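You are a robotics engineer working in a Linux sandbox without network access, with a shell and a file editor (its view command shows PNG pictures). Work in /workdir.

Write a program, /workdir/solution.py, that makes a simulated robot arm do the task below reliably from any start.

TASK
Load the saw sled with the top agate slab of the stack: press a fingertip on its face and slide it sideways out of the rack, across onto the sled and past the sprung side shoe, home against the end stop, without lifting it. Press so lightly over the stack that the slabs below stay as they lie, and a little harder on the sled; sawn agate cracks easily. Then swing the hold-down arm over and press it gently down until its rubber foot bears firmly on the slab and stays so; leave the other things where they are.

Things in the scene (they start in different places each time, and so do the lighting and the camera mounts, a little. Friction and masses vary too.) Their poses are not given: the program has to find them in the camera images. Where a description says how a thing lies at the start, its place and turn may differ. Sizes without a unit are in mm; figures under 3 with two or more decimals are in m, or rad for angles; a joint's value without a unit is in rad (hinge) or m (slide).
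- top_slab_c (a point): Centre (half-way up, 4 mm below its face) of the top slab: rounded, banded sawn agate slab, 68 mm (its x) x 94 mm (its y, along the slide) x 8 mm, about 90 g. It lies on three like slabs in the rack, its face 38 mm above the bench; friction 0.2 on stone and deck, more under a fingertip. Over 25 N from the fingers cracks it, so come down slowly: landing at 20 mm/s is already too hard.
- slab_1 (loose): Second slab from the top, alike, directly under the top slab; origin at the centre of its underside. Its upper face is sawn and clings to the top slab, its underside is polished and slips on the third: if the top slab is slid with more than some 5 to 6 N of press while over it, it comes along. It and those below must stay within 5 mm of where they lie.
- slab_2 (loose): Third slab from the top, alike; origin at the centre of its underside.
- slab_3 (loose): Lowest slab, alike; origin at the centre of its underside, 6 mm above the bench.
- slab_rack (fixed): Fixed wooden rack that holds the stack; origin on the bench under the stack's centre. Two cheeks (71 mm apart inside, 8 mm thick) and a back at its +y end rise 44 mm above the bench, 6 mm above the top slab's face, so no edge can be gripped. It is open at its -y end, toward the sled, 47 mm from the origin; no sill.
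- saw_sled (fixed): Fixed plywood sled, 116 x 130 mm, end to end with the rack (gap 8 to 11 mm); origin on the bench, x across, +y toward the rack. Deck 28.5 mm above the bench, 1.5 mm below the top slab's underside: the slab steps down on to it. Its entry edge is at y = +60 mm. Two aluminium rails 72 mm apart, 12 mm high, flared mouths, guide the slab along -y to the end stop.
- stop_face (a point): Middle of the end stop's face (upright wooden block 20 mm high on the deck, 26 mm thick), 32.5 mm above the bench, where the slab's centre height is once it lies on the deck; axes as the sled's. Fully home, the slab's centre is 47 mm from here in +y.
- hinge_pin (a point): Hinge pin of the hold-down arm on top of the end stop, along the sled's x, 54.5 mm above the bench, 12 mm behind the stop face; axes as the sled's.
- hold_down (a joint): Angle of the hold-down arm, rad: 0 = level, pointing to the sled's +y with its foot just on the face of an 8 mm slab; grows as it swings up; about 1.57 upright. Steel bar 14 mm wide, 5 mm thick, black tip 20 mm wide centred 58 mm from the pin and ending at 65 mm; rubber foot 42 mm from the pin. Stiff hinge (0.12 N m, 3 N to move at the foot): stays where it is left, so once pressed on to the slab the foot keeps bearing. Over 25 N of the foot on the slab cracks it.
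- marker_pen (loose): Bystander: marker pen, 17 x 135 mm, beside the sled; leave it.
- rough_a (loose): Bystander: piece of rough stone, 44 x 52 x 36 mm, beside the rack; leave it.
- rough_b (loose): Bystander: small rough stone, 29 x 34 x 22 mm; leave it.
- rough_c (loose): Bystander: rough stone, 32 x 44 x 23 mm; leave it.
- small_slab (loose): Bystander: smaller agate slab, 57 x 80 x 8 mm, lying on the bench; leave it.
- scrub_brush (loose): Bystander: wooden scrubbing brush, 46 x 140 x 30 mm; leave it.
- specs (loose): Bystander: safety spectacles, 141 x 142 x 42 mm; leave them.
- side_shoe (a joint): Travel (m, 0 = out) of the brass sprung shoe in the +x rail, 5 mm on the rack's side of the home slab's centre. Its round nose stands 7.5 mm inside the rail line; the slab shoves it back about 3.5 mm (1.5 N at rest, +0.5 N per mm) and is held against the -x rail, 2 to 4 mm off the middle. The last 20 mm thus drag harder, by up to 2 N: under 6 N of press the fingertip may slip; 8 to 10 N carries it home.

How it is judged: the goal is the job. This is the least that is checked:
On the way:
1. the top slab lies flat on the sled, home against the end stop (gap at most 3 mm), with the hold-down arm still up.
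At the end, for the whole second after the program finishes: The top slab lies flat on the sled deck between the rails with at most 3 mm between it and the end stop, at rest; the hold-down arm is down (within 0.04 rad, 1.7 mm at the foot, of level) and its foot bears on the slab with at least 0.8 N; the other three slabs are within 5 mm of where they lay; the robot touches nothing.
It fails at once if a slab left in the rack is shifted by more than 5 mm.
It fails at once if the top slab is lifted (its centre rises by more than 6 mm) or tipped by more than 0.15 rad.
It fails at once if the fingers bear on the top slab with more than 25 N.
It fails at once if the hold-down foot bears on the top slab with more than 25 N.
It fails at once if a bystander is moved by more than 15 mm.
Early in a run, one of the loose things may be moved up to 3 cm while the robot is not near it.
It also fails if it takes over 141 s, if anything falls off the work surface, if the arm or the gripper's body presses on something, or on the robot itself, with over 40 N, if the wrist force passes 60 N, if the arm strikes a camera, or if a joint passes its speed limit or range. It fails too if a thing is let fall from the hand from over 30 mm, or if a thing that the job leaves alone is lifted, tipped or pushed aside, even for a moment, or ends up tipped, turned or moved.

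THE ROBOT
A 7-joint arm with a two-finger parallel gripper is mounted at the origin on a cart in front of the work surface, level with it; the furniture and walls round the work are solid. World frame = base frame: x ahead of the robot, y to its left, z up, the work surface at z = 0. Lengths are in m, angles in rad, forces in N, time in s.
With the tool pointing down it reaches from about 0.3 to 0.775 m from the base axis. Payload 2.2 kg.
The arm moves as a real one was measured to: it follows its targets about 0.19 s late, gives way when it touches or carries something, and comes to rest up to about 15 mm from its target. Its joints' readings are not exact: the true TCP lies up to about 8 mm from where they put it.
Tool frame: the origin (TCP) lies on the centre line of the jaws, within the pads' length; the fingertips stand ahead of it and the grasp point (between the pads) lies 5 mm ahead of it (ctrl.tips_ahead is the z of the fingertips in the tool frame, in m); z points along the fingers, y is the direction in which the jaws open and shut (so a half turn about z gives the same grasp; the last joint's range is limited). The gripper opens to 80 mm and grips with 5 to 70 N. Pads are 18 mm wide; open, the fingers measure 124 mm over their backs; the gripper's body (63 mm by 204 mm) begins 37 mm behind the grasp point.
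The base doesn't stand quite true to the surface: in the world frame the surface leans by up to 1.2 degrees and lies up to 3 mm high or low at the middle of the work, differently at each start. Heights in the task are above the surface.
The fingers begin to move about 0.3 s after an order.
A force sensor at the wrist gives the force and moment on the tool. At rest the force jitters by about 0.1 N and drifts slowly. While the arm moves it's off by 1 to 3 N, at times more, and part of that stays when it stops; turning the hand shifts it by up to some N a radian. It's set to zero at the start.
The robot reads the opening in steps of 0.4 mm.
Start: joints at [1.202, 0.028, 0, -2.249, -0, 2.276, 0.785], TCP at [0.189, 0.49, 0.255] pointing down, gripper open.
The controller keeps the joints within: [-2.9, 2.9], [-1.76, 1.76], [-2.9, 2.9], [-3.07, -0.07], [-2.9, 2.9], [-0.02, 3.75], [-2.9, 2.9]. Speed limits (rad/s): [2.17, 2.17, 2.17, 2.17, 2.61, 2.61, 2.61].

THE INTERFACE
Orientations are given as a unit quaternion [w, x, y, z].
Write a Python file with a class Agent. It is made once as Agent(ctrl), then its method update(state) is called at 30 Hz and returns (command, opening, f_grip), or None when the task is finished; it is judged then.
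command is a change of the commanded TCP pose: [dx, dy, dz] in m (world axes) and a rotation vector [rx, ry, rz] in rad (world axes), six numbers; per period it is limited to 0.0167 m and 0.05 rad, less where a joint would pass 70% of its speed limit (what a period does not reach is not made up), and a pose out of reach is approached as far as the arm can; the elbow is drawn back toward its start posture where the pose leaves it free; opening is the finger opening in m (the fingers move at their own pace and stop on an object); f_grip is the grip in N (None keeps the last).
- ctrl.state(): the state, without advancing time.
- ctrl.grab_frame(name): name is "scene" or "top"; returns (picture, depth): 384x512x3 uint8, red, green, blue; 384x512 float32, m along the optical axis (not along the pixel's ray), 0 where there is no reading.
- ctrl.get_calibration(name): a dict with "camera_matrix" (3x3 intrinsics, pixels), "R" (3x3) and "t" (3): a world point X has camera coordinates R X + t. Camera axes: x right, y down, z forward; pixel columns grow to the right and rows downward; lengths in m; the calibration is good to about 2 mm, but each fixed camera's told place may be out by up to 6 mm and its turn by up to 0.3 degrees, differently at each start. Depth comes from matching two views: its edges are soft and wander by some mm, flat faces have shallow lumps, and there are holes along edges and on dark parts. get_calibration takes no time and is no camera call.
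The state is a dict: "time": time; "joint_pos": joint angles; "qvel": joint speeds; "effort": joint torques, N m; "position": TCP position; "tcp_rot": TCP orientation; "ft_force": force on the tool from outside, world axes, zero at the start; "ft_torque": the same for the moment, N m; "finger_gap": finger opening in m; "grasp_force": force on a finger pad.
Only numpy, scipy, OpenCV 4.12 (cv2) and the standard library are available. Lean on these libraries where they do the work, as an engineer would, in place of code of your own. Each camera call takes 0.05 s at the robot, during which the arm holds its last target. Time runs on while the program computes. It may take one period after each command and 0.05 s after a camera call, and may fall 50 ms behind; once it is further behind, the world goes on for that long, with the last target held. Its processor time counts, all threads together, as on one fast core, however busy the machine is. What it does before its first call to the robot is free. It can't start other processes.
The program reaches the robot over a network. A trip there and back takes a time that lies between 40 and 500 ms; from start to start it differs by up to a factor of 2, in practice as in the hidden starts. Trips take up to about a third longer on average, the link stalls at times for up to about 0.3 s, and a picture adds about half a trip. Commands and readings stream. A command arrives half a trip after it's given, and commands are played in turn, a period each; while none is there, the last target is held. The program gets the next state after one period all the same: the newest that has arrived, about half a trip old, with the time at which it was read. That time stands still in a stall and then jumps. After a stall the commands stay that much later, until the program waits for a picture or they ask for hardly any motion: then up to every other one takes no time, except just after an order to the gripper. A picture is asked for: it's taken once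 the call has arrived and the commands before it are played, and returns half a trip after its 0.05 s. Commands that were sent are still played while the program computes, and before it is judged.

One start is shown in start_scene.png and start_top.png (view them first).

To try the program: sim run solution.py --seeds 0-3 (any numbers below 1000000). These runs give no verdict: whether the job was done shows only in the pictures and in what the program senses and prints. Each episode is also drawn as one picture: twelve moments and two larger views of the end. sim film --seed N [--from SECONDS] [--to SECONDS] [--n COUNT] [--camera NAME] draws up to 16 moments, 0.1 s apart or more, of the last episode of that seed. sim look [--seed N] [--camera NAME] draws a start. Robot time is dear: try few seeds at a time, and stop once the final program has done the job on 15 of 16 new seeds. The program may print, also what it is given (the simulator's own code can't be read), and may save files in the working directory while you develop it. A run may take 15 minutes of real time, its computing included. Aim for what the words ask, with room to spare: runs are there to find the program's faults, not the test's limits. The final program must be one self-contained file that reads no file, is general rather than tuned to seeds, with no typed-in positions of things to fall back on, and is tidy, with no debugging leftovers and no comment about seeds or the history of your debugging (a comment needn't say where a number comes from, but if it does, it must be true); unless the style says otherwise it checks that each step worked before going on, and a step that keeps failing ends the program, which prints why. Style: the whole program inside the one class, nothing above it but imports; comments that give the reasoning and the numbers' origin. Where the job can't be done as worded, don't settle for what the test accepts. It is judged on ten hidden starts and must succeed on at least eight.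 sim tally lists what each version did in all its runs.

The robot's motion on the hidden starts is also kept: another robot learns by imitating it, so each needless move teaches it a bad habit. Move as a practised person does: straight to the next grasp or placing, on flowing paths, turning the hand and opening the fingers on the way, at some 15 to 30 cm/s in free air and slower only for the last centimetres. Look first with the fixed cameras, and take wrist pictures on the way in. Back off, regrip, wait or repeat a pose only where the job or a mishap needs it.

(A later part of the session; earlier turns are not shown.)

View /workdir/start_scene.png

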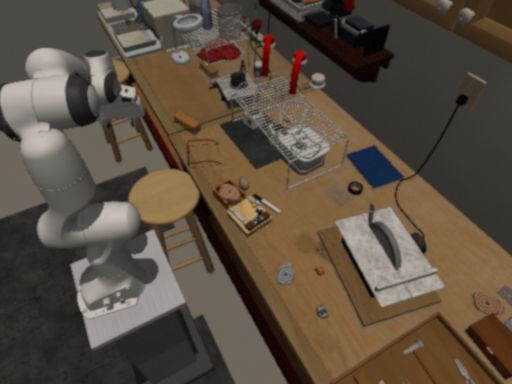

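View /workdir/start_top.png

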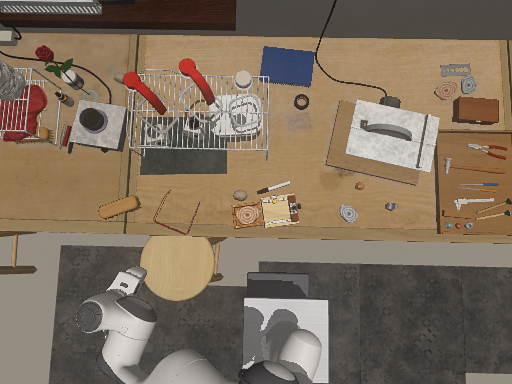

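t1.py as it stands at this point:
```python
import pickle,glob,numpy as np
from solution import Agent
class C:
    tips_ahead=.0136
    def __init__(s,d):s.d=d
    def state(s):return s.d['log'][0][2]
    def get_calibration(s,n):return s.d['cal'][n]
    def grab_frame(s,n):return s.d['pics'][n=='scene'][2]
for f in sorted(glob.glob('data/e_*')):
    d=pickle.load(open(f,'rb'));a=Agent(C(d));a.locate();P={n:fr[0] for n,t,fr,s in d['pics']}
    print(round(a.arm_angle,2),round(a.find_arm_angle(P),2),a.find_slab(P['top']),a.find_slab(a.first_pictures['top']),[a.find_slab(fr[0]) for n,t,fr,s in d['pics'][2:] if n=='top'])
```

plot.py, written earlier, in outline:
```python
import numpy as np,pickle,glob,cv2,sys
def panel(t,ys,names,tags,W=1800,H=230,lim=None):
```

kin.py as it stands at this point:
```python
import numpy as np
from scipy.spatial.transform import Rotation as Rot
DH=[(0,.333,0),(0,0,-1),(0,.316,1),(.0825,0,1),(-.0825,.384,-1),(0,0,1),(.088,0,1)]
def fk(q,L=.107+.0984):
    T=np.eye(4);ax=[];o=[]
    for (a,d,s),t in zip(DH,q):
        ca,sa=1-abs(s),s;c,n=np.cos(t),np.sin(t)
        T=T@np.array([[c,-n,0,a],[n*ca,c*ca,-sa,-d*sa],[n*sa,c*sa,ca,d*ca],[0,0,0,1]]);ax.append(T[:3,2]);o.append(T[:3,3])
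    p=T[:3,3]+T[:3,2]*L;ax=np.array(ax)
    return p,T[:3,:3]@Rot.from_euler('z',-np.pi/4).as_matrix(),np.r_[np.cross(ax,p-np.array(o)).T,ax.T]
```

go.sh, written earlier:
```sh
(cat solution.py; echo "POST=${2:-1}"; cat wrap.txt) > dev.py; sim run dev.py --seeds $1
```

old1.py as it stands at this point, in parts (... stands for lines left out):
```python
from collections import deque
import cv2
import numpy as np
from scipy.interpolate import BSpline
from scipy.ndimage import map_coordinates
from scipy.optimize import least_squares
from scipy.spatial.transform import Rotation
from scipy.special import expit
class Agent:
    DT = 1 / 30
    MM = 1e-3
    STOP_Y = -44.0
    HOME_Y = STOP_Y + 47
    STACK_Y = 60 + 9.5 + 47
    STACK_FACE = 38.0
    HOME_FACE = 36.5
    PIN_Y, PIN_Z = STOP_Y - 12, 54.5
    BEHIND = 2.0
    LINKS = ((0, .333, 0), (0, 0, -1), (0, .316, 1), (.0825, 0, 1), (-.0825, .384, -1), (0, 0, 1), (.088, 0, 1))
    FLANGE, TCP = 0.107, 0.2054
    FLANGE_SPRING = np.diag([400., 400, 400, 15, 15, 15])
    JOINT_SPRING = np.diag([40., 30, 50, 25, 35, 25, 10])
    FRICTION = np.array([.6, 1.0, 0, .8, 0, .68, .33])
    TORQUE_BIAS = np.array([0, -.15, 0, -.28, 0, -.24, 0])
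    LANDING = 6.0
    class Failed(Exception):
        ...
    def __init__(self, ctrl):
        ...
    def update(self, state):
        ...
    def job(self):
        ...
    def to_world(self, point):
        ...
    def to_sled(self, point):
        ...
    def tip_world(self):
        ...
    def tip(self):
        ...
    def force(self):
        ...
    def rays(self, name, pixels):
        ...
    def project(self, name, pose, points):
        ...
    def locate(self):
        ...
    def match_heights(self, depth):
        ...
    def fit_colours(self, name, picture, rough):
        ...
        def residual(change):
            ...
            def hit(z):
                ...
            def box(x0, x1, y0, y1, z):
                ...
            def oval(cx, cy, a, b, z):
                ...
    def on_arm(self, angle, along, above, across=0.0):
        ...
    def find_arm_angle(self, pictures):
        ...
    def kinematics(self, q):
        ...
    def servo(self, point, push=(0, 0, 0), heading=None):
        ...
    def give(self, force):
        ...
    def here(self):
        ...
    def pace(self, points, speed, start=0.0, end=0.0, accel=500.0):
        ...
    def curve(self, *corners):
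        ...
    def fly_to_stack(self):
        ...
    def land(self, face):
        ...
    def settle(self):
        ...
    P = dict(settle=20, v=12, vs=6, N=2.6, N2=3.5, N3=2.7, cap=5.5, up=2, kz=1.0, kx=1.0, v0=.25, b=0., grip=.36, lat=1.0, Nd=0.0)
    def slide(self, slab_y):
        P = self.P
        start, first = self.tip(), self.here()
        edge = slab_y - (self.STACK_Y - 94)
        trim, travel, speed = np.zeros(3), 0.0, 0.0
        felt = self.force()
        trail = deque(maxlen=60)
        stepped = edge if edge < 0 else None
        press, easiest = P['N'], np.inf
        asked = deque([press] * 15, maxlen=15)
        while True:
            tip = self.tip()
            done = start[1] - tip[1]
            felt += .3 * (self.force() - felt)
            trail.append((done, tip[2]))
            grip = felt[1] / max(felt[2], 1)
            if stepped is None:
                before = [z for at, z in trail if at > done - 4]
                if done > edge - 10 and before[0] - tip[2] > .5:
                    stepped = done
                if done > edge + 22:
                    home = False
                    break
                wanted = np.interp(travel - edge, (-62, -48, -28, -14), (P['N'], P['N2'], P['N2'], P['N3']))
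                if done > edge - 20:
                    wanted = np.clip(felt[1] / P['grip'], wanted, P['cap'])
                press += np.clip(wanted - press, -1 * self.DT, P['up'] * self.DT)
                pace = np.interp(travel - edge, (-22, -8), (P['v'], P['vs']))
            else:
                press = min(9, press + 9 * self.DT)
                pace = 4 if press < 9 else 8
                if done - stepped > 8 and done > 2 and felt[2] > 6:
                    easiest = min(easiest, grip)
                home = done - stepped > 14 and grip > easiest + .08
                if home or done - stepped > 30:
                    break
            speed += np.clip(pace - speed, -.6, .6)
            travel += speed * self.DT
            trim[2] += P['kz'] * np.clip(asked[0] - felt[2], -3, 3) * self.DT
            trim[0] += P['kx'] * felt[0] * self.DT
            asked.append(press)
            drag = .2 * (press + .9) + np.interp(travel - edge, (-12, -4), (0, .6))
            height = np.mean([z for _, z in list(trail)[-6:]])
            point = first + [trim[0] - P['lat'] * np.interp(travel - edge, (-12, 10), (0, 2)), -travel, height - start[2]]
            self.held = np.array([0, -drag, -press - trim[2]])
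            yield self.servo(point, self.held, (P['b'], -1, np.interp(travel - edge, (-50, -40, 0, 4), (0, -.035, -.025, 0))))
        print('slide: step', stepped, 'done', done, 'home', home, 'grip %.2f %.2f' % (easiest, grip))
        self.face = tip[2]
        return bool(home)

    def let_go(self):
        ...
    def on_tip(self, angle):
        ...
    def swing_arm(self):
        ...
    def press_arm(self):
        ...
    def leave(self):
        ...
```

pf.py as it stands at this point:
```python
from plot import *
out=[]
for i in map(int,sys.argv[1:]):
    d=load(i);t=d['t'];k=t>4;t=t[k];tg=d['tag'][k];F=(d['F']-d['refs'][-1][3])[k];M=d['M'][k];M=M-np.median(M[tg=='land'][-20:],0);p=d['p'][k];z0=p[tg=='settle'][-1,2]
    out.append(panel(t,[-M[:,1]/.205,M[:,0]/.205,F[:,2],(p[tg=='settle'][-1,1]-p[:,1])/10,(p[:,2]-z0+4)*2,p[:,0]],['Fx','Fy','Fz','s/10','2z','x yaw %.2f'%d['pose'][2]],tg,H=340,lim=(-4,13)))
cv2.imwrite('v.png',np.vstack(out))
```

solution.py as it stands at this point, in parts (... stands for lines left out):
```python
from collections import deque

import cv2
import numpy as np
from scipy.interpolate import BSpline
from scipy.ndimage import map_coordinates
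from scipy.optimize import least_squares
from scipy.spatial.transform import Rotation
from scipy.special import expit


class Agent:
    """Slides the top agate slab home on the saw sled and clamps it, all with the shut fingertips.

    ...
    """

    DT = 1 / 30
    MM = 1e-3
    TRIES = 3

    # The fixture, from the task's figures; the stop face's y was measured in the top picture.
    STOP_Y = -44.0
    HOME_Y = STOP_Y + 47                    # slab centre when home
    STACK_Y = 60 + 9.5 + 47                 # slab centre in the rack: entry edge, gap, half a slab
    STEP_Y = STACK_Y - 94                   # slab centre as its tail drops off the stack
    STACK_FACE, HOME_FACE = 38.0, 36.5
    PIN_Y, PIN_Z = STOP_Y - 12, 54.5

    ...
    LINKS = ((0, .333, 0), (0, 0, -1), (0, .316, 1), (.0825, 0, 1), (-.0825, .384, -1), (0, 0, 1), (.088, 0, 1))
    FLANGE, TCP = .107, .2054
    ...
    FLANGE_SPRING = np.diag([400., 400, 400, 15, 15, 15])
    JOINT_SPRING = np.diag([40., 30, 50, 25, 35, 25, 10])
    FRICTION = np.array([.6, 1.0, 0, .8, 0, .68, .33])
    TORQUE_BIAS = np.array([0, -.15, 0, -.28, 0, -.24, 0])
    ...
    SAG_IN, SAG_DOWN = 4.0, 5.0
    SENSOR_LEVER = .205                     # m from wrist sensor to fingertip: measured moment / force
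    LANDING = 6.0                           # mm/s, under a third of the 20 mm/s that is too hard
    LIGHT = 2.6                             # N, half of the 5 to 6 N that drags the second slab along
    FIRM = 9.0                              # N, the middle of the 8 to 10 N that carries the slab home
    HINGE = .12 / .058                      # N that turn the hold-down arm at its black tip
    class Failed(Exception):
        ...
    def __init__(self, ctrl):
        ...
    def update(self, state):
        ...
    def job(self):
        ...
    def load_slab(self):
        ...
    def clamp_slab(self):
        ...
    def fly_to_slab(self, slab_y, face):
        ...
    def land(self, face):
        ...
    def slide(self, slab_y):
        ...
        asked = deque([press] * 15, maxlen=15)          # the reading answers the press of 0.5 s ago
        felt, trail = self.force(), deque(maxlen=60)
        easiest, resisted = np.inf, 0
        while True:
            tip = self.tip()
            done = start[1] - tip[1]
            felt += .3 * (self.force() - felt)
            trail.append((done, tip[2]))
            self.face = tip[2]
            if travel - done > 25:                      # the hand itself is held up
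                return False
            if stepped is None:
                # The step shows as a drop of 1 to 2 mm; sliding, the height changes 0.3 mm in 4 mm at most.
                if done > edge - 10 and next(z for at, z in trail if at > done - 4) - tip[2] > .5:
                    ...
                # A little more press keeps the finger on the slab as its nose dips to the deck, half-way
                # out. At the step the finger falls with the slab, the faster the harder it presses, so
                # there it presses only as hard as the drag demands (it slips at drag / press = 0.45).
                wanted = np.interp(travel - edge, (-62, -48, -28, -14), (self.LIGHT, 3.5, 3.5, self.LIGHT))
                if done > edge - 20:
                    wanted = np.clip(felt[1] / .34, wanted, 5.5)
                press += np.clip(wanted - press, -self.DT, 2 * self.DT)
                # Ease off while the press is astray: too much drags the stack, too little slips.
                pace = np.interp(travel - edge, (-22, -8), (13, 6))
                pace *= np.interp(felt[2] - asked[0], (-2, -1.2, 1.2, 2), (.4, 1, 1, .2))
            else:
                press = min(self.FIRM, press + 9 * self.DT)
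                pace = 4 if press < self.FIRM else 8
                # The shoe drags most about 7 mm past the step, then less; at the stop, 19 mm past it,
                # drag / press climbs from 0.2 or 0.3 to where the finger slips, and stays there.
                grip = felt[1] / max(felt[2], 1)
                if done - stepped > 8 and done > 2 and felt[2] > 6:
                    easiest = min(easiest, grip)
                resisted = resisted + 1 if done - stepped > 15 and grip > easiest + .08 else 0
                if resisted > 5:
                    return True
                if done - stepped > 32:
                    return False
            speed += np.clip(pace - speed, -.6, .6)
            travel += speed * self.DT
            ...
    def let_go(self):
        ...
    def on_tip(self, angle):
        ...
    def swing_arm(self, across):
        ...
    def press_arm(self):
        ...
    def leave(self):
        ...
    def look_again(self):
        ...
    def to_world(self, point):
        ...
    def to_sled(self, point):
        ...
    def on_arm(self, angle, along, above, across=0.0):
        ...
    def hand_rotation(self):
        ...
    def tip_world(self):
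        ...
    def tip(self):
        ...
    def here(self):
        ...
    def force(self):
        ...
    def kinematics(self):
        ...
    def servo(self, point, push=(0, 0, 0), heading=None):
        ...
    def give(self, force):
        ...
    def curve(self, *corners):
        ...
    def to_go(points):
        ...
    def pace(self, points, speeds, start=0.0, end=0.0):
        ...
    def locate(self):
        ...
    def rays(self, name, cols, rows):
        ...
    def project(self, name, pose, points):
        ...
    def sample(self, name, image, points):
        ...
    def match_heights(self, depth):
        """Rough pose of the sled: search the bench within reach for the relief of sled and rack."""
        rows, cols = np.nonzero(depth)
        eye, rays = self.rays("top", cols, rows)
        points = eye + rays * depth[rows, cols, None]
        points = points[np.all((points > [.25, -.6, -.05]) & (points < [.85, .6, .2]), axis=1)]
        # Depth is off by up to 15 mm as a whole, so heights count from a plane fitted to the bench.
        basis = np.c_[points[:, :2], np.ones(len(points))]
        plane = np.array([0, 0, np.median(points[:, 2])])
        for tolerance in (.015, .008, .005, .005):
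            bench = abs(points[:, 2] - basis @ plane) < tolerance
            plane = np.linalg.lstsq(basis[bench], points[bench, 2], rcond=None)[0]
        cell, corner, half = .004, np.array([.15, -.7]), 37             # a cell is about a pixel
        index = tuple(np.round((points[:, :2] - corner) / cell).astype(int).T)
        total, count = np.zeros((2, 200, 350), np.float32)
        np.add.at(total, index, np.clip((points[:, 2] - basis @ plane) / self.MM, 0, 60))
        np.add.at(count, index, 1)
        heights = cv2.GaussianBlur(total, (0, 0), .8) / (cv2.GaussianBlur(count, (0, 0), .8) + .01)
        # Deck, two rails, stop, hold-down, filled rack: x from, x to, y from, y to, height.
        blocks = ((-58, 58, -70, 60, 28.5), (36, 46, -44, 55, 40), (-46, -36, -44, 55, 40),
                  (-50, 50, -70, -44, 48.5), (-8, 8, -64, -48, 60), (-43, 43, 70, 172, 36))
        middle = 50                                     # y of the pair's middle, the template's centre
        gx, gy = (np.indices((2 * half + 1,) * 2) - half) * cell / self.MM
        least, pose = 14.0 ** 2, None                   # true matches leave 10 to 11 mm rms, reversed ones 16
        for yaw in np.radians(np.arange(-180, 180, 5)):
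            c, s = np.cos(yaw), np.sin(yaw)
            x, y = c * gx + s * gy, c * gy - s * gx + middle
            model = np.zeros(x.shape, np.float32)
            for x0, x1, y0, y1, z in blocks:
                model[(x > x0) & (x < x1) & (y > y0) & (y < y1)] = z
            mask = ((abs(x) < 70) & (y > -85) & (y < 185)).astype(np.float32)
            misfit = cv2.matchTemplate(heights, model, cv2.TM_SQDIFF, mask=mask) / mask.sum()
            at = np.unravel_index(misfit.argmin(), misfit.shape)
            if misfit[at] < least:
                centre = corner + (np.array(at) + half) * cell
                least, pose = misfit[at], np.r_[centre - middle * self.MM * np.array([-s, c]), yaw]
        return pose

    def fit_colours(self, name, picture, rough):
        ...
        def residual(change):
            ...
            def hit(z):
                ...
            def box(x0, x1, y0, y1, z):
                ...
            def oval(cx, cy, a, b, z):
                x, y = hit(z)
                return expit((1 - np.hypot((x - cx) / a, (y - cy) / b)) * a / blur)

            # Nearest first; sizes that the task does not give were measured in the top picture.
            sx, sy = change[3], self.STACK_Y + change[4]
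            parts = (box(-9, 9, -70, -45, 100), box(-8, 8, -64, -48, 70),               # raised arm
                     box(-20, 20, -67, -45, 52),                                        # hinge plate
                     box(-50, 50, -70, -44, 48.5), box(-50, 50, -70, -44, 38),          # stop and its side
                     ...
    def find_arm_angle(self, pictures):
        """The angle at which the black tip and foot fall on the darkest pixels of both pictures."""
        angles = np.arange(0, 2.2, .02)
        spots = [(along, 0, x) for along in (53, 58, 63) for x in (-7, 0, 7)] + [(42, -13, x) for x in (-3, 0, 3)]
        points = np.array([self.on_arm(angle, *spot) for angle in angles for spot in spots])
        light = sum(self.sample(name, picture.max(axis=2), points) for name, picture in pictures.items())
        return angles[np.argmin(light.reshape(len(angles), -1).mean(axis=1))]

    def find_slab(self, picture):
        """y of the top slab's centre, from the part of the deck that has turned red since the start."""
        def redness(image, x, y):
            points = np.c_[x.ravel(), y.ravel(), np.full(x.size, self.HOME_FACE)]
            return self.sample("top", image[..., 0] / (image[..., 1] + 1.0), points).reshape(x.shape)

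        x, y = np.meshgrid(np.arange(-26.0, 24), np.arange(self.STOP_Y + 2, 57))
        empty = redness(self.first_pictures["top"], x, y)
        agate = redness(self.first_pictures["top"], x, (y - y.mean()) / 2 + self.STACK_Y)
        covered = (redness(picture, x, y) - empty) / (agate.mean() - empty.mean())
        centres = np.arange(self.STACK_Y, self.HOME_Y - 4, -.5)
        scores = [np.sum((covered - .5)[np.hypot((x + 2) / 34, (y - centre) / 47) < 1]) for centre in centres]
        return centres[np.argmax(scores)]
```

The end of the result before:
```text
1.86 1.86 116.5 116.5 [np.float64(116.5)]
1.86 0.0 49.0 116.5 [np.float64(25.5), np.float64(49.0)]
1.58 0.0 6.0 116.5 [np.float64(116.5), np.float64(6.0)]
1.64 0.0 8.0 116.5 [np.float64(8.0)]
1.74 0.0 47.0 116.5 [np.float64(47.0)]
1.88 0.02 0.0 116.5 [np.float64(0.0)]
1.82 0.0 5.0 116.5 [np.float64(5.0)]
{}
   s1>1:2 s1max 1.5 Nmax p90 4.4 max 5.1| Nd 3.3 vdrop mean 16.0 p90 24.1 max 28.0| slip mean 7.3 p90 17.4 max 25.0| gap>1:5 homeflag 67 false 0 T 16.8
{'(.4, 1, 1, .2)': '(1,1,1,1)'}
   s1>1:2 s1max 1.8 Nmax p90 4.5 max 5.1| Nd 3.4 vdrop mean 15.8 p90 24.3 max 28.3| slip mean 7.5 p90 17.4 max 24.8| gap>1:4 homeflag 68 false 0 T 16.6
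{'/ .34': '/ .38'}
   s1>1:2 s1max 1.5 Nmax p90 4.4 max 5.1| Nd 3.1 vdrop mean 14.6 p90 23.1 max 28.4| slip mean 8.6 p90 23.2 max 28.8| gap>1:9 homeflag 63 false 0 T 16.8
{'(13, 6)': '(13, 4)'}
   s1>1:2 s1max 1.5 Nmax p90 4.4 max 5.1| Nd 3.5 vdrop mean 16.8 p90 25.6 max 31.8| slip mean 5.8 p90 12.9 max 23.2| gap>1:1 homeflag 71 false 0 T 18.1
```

```bash
cd /workdir; python - <<'E'
s=open('solution.py').read()
a=s.index("    def find_slab")
s=s[:a]+'''    def find_slab(self, picture):
        """y of the top slab's centre: the red eye of its bands, the first one met from the stop."""
        x, y = np.meshgrid(np.arange(-20.0, 21), np.arange(self.HOME_Y - 25, self.STACK_Y + 25, .5))
        points = np.c_[x.ravel(), y.ravel(), np.full(x.size, self.STACK_FACE)]

        def eye_strength(image):
            red = self.sample("top", np.log((image[..., 0] + 1.0) / (image[..., 1] + 1.0)), points).reshape(x.shape)
            # The eye is some 12 mm across: it outlasts an erosion that wipes out the thin bands.
            eye = cv2.erode(red, cv2.getStructuringElement(cv2.MORPH_ELLIPSE, (7, 13)))
            eye = cv2.GaussianBlur(eye, (0, 0), 1.5, sigmaY=3) - cv2.GaussianBlur(eye, (0, 0), 8, sigmaY=16)
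            return eye[:, 12:-12].max(axis=1)

        centres = y[:, 0]
        full = eye_strength(self.first_pictures["top"])[abs(centres - self.STACK_Y) < 8].max()
        peaks, _ = find_peaks(eye_strength(picture), height=.6 * full, distance=20)
        peaks = [centres[i] for i in peaks if centres[i] > self.HOME_Y - 8]
        if not peaks:
            raise self.Failed("the slab is not to be seen")
        return peaks[0]
'''
s=s.replace("from scipy.spatial","from scipy.signal import find_peaks\nfrom scipy.spatial")
s=s.replace("""                # Ease off while the press is astray: too much drags the stack, too little slips.
""","""                # Ease off while too much press might drag the stack, or too little lets the finger slip.
""").replace("pace *= np.interp(felt[2] - asked[0], (-2, -1.2, 1.2, 2), (.4, 1, 1, .2))","pace *= np.interp(felt[2] - asked[0], (1.2, 2), (1, .2)) * np.interp(grip, (.33, .43), (1, .4))")
s=s.replace("                grip = felt[1] / max(felt[2], 1)\n","").replace("            trail.append((done","            grip = felt[1] / max(felt[2], 1)\n            trail.append((done")
open('solution.py','w').write(s)
E
cat > t1.py <<'E'
import pickle,glob,numpy as np
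import solution
from solution import Agent
fp=solution.find_peaks
def f2(x,height,distance):
    p,_=fp(x,height=height*.3,distance=20);print('    ',[(-22+i/2,round(float(x[i]/height*.6),2)) for i in p.tolist()]);return fp(x,height=height,distance=distance)
solution.find_peaks=f2
class C:
    tips_ahead=.0136
    def __init__(s,d):s.d=d
    def state(s):return s.d['log'][0][2]
    def get_calibration(s,n):return s.d['cal'][n]
    def grab_frame(s,n):return s.d['pics'][n=='scene'][2]
for f in sorted(glob.glob('data/e_*'))[1:]:
    d=pickle.load(open(f,'rb'));a=Agent(C(d));a.locate()
    print([float(a.find_slab(fr[0])) for n,t,fr,s in d['pics'] if n=='top'])
E
python t1.py; python off.py "" "'(1, .4))':'(1, .25))'" "'/ .34':'/ .36'" "', 2 * self.DT':', 3 * self.DT'"
```

```text
     [(67.5, 0.24), (115.0, 1.0)]
     [(-15.0, 0.19), (6.0, 0.96), (69.5, 0.2), (117.0, 0.93)]
     [(9.5, 0.56), (69.5, 0.21), (116.5, 0.92)]
[115.0, 6.0, 116.5]
     [(65.5, 0.29), (116.0, 1.0)]
     [(46.0, 0.23), (64.5, 0.3), (116.5, 1.07)]
     [(6.5, 1.06), (32.0, 0.19), (65.0, 0.28), (116.5, 1.08)]
[116.0, 116.5, 6.5]
     [(62.5, 0.33), (116.0, 1.0)]
     [(9.0, 0.44), (37.0, 0.19), (67.5, 0.34), (117.0, 0.97)]
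[116.0, 117.0]
     [(120.0, 1.0)]
     [(9.5, 0.41), (40.5, 0.2), (118.0, 0.98)]
[120.0, 118.0]
     [(69.5, 0.33), (119.0, 1.0)]
     [(11.0, 0.24), (69.0, 0.38), (118.5, 0.99)]
[119.0, 118.5]
     [(72.0, 0.28), (96.0, 0.22), (120.5, 1.0)]
     [(-18.0, 0.2), (10.0, 0.41), (37.5, 0.27), (71.5, 0.25), (119.0, 1.01), (134.5, 0.2)]
[120.5, 119.0]
{}
   s1>1:2 s1max 1.6 Nmax p90 4.4 max 5.1| Nd 3.4 vdrop mean 16.7 p90 25.4 max 31.0| slip mean 6.4 p90 14.4 max 23.8| gap>1:1 homeflag 71 false 0 T 17.2
{'(1, .4))': '(1, .25))'}
   s1>1:2 s1max 1.6 Nmax p90 4.4 max 5.1| Nd 3.5 vdrop mean 17.1 p90 25.5 max 32.2| slip mean 6.3 p90 13.9 max 23.7| gap>1:1 homeflag 71 false 0 T 17.3
{'/ .34': '/ .36'}
   s1>1:2 s1max 1.6 Nmax p90 4.4 max 5.1| Nd 3.4 vdrop mean 16.0 p90 24.6 max 31.3| slip mean 6.9 p90 16.0 max 25.3| gap>1:4 homeflag 68 false 0 T 17.1
{', 2 * self.DT': ', 3 * self.DT'}
   s1>1:2 s1max 1.6 Nmax p90 4.4 max 5.1| Nd 3.5 vdrop mean 16.9 p90 26.2 max 32.2| slip mean 6.4 p90 14.2 max 23.8| gap>1:1 homeflag 71 false 0 T 17.1
```

```bash
cd /workdir; python - <<'E'
s=open('solution.py').read()
s=s.replace("STOP_Y = -44.0","STOP_Y = -42.0").replace("return peaks[0]","return peaks[0] - 1                             # in the pictures the eye lies 1 mm behind the centre")
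s=s.replace("box(-50, 50, -70, -44, 48.5), box(-50, 50, -70, -44, 38)","box(-50, 50, -68, -42, 48.5), box(-50, 50, -68, -42, 38)").replace("(-50, 50, -70, -44, 48.5)","(-50, 50, -68, -42, 48.5)").replace("at the stop, 19 mm past it","at the stop, 18 mm past it").replace("done - stepped > 15 and","done - stepped > 14 and")
open('solution.py','w').write(s)
E
python t1.py | grep -v '^ '; sh go.sh 1,4,6,7 2 || true; sed -i "s/p\[tg=='settle'\]\[-1,/p[tg=='slide'][0,/g" pf.py; python ev.py 4; mv v.png w.png; python pf.py -4 -3 -2 -1
```

View /workdir/v.png

View /workdir/w.png

```text
[115.0, 6.0, 116.5]
[116.0, 116.5, 7.0]
[116.5, 117.0]
[120.5, 118.5]
[119.0, 118.5]
[121.0, 119.0]
seed 1: ran (38.65 s, 0.57 s of it while the program computed)
  peaks (forces smoothed over 0.04 s; joint_speed as a share of its limit): {'wrist_N': 9.92, 'joint_speed': 0.41}
  printed:
    yaw 0.268 apart [-5.8  8.9 -1. ]
    slide from 116.5 land [  0.7 119.4  40. ] end [-6.8 -9.9 36.6] home True
    arm 1.60 level err -0.30 [-1.8  0.6  7.5] True
    finished at 34.3
seed 4: ran (36.54 s, 0.43 s of it while the program computed)
  peaks (forces smoothed over 0.04 s; joint_speed as a share of its limit): {'wrist_N': 10.4, 'joint_speed': 0.27}
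  printed:
    yaw -0.265 apart [ -1.4   1.6 -10.9]
    slide from 116.5 land [  1.1 115.6  42.4] end [-3.3 -2.9 39.6] home True
    arm 1.84 level err -0.19 [-1.9 -0.6  7.5] True
    finished at 32.4
seed 6: ran (33.51 s, 0.44 s of it while the program computed)
  peaks (forces smoothed over 0.04 s; joint_speed as a share of its limit): {'wrist_N': 11.19, 'joint_speed': 0.33}
  printed:
    yaw -0.080 apart [-3.1 -5.7  1.5]
    slide from 116.5 land [  1.3 115.4  42.2] end [-4.1  0.8 38.6] home True
    arm 1.82 level err -0.24 [-1.8 -0.2  7.3] True
    finished at 29.5
seed 7: ran (34.42 s, 0.51 s of it while the program computed)
  peaks (forces smoothed over 0.04 s; joint_speed as a share of its limit): {'wrist_N': 11.88, 'joint_speed': 0.29}
  printed:
    yaw -0.152 apart [6.9 3.4 4. ]
    slide from 116.5 land [  1.  120.5  40.9] end [-4.4  3.  35.2] home True
    arm 1.58 level err -0.18 [-1.3 -0.2  7.4] True
    finished at 30.2
seed 1 drawn, picture: /workdir/pics/film_15_1.png
seed 4 drawn, picture: /workdir/pics/film_15_4.png
seed 6 drawn, picture: /workdir/pics/film_15_6.png
seed 7 drawn, picture: /workdir/pics/film_15_7.png
4 run
T 30.2 yaw -0.15 land z 45.9| N stack max 4.0 min 2.2| drop at 92 N 2.8 h 1.60 v 11 peak 3| Nmax 11.6 slab1 [1. 2.] 0.95 top-home [-4.   4.5] 0.39
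T 29.4 yaw -0.08 land z 47.2| N stack max 3.6 min 1.7| drop at 93 N 3.1 h 1.34 v 12 peak 3| Nmax 10.8 slab1 [-1.  1.] 0.94 top-home [-2.   3.5] 0.61
T 32.4 yaw -0.26 land z 47.4| N stack max 3.6 min 1.9| drop at 97 N 5.4 h 0.99 v 21 peak 6| Nmax 9.8 slab1 [ 0.  -1.5] 0.95 top-home [-2.  -0.5] 0.5
T 34.3 yaw  0.27 land z 45.0| N stack max 4.6 min 0.5| drop at 109 N 5.6 h 0.93 v 20 peak 10| Nmax 9.4 slab1 [-1.   0.5] 0.97 top-home [-3.5  3.5] 0.33
```

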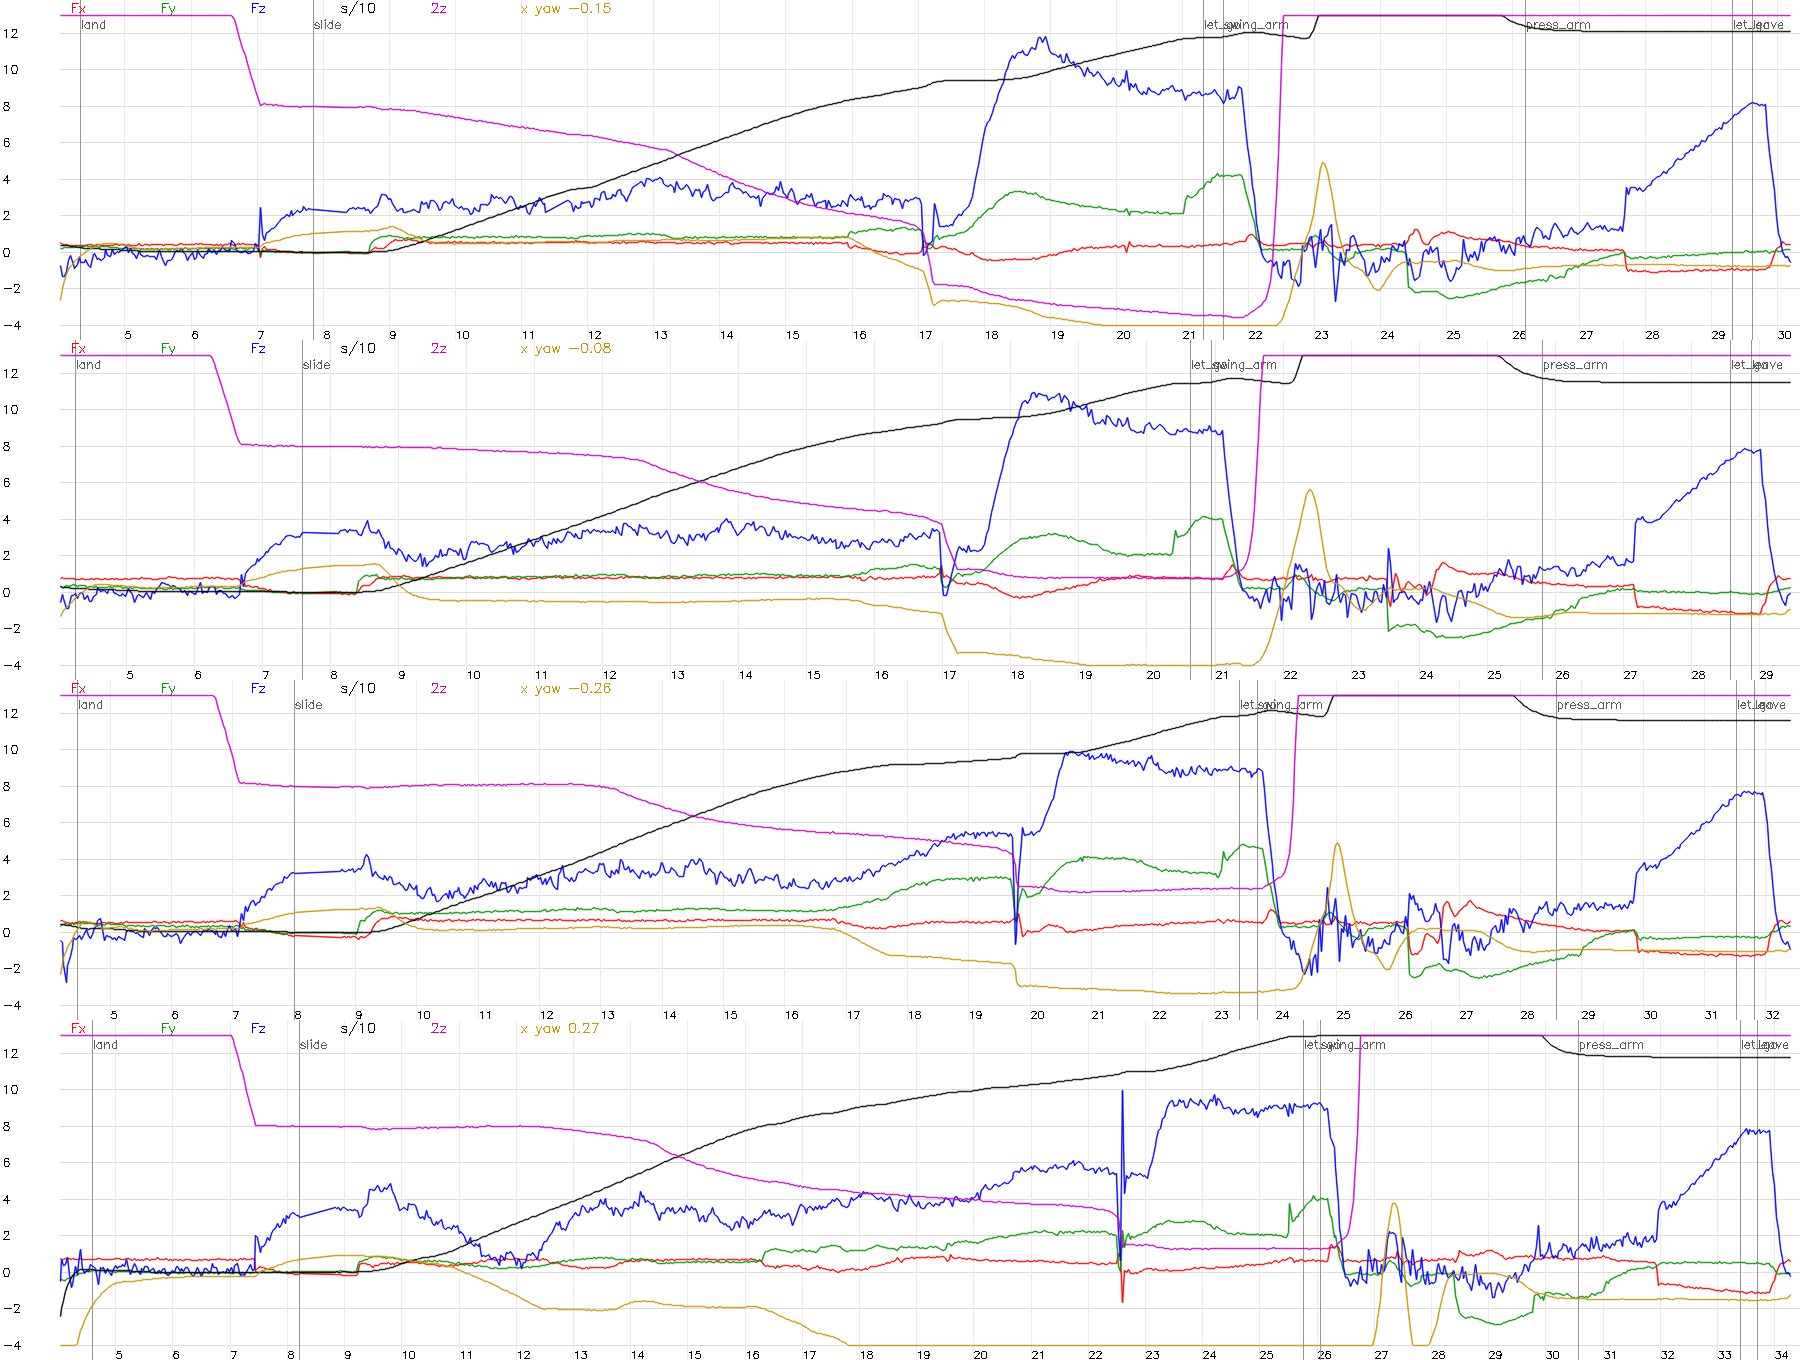

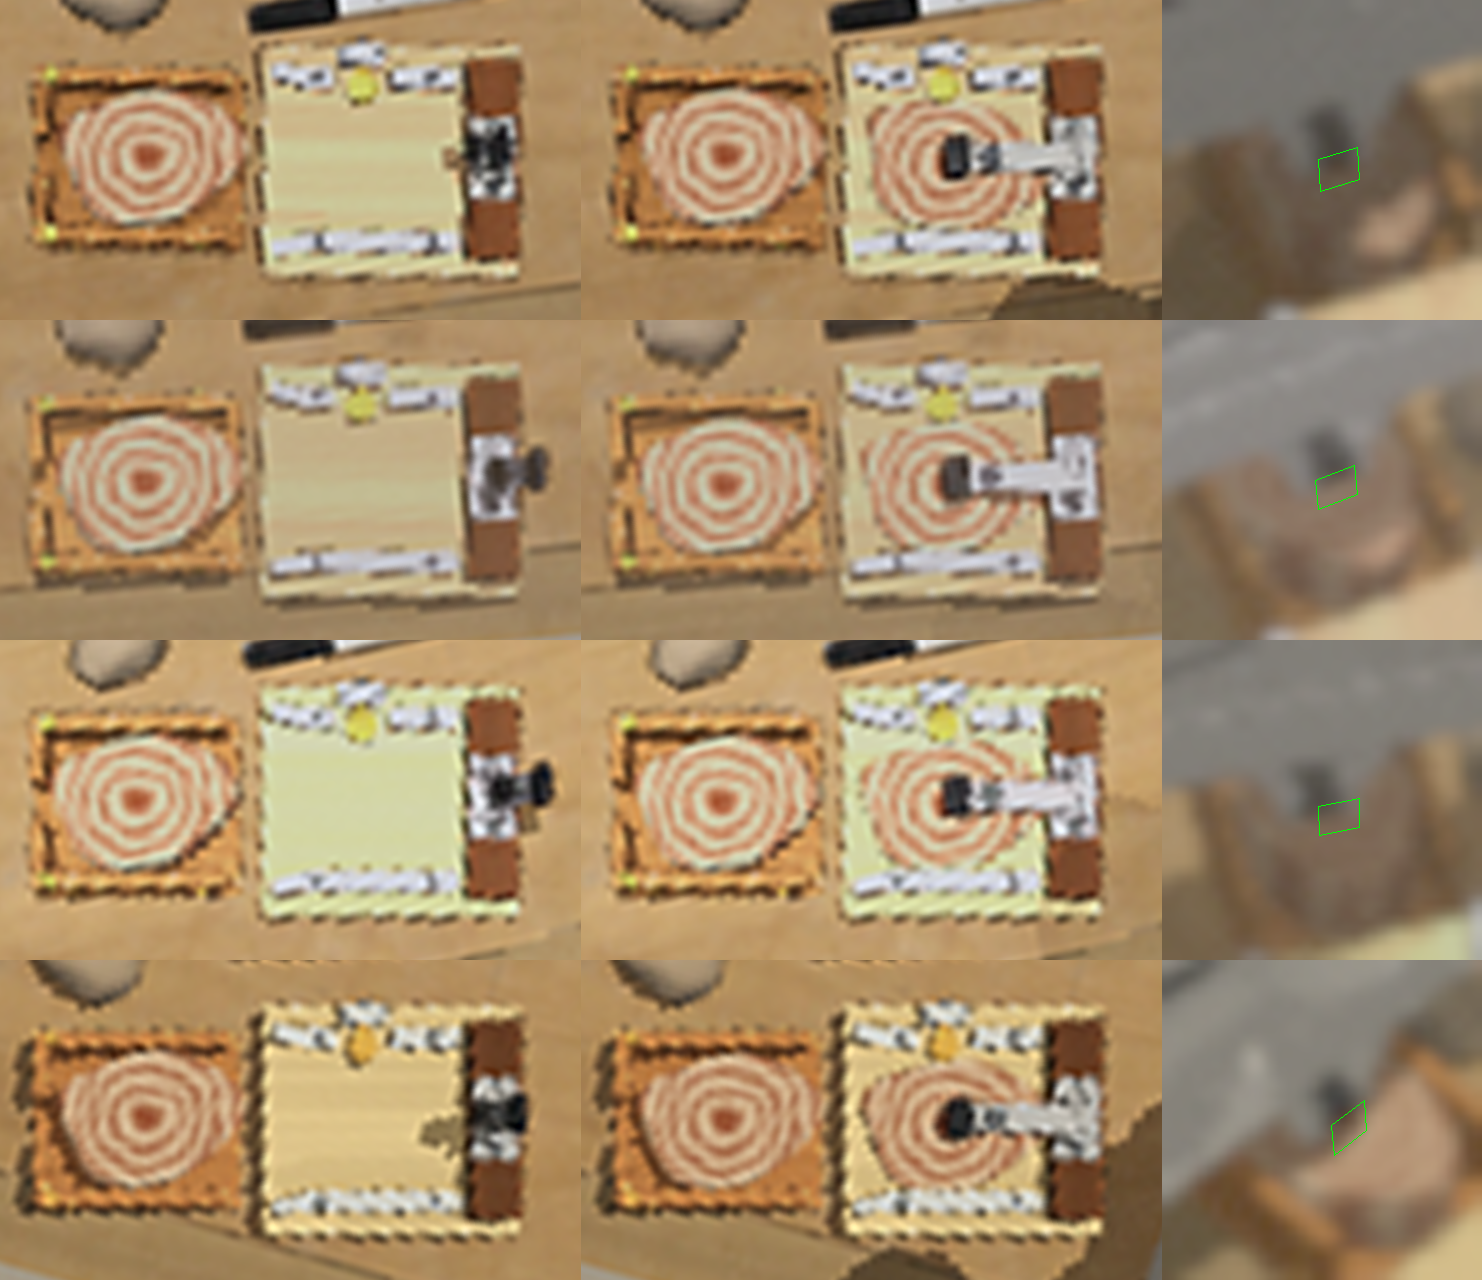

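```bash
cd /workdir; python - <<'E'
s=open('solution.py').read()
s=s.replace("""pace *= np.interp(felt[2] - asked[0], (1.2, 2), (1, .2)) * np.interp(grip, (.33, .43), (1, .4))""","""pace *= min(np.interp(felt[2] - asked[0], (-1.8, -1, 1.2, 2), (.4, 1, 1, .2)),
                            np.interp(grip, (.33, .43), (1, .4)))""")
open('solution.py','w').write(s)
E
(cat solution.py; echo POST=0; cat wrap.txt; cat <<'E'
_B=Agent
class Agent(_B):
    def clamp_slab(s):
        g=np.random.default_rng(0);p=np.array([-2,12,s.face+5.]);s.tag='tap'
        for x in s.pace(s.curve(s.here()+[0,0,6],p),30): yield s.servo(x)
        for k in range(32):
            h=5+g.uniform(0,.7)
            for z in np.arange(h,-2.5,-20/30): yield s.servo([p[0],p[1],s.face+z])
            for i in range(2): yield s.servo([p[0],p[1],s.face+z])
            for z in np.r_[np.linspace(z,5,7)[1:],5,5,5]: yield s.servo([p[0],p[1],s.face+z])
E
) > tap.py; sim run tap.py --seeds 6
cat > ta.py <<'E'
from plot import *;from kin import *
d=load(-1);k=np.nonzero(d['tag']=='tap')[0];q=d['g']('joint_pos');qd=d['g']('qvel');vz=np.array([(fk(q[j],.219)[2]@qd[j])[2]*1e3 for j in k]);F=d['F'][k,2];z=d['p'][k,2]
hit=np.nonzero((vz[1:]>-6)&(vz[:-1]<-12))[0]
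print(sorted([(round(float(F[i:i+3].max()),1),int(-vz[i-1:i+1].min())) for i in hit]))
m=slice(60,400);cv2.imwrite('v.png',np.vstack([panel(d['t'][k][m],[x[m]],[n],d['tag'][k][m]) for x,n in((F,'F'),(vz,'vz'),(z,'z'))]))
E
python ta.py
(cat solution.py; echo POST=1; cat wrap.txt; cat <<'E'
_B=Agent
class Agent(_B):
    n=0;m=0
    def slide(s,y):
        s.n+=1;y0=s.tip()[1];g=_B.slide(s,y)
        if s.n>2: return (yield from g)
        for c in g:
            yield c
            if y-(y0-s.tip()[1])<(60,17)[s.n-1]: print('abort at',y-(y0-s.tip()[1]));return False
        return False
    def swing_arm(s,a):
        s.m+=1;yield from _B.swing_arm(s,a if s.m>1 else -28)
E
) > rec.py; sim run rec.py --seeds 8
```

View /workdir/v.png

```text
seed 6: ran (48.1 s, 0.44 s of it while the program computed)
  peaks (forces smoothed over 0.04 s; joint_speed as a share of its limit): {'wrist_N': 10.68, 'joint_speed': 0.33}
  printed:
    yaw -0.080 apart [-3.1 -5.7  1.5]
    slide from 116.5 land [  1.3 115.4  42.2] end [-4.1  0.7 38.6] home True
    finished at 46.5
seed 6 drawn, picture: /workdir/pics/film_16_6.png
1 run
[(1.2, 12), (1.6, 13), (3.1, 17), (3.2, 16), (3.7, 18), (4.0, 18), (4.1, 17), (4.2, 16), (4.3, 16), (4.5, 14), (4.5, 18), (4.8, 16), (5.7, 16), (6.9, 16), (7.2, 17), (8.1, 17), (9.0, 16), (9.2, 17), (11.3, 17), (11.7, 17), (12.5, 16), (12.5, 16), (12.6, 16), (13.2, 17), (13.5, 18), (13.7, 17), (14.7, 17), (15.6, 20)]
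seed 8: ran (68.14 s, 0.54 s of it while the program computed)
  peaks (forces smoothed over 0.04 s; joint_speed as a share of its limit): {'wrist_N': 11.6, 'joint_speed': 0.37}
  printed:
    yaw 0.168 apart [-6.8  2.1 -1.3]
    abort at 59.99541716048675
    abort at 16.788112170867365
    slide from 16.5 land [-0.2 14.8 36. ] end [-0.9  3.7 35.9] home True
    arm 1.72 level err -6.03 [-0.  -0.1 -0.1] False
    arm 1.72 level err -0.31 [-1.8 -0.1  7.6] True
    finished at 63.7
seed 8 drawn, picture: /workdir/pics/film_17_8.png
1 run
```

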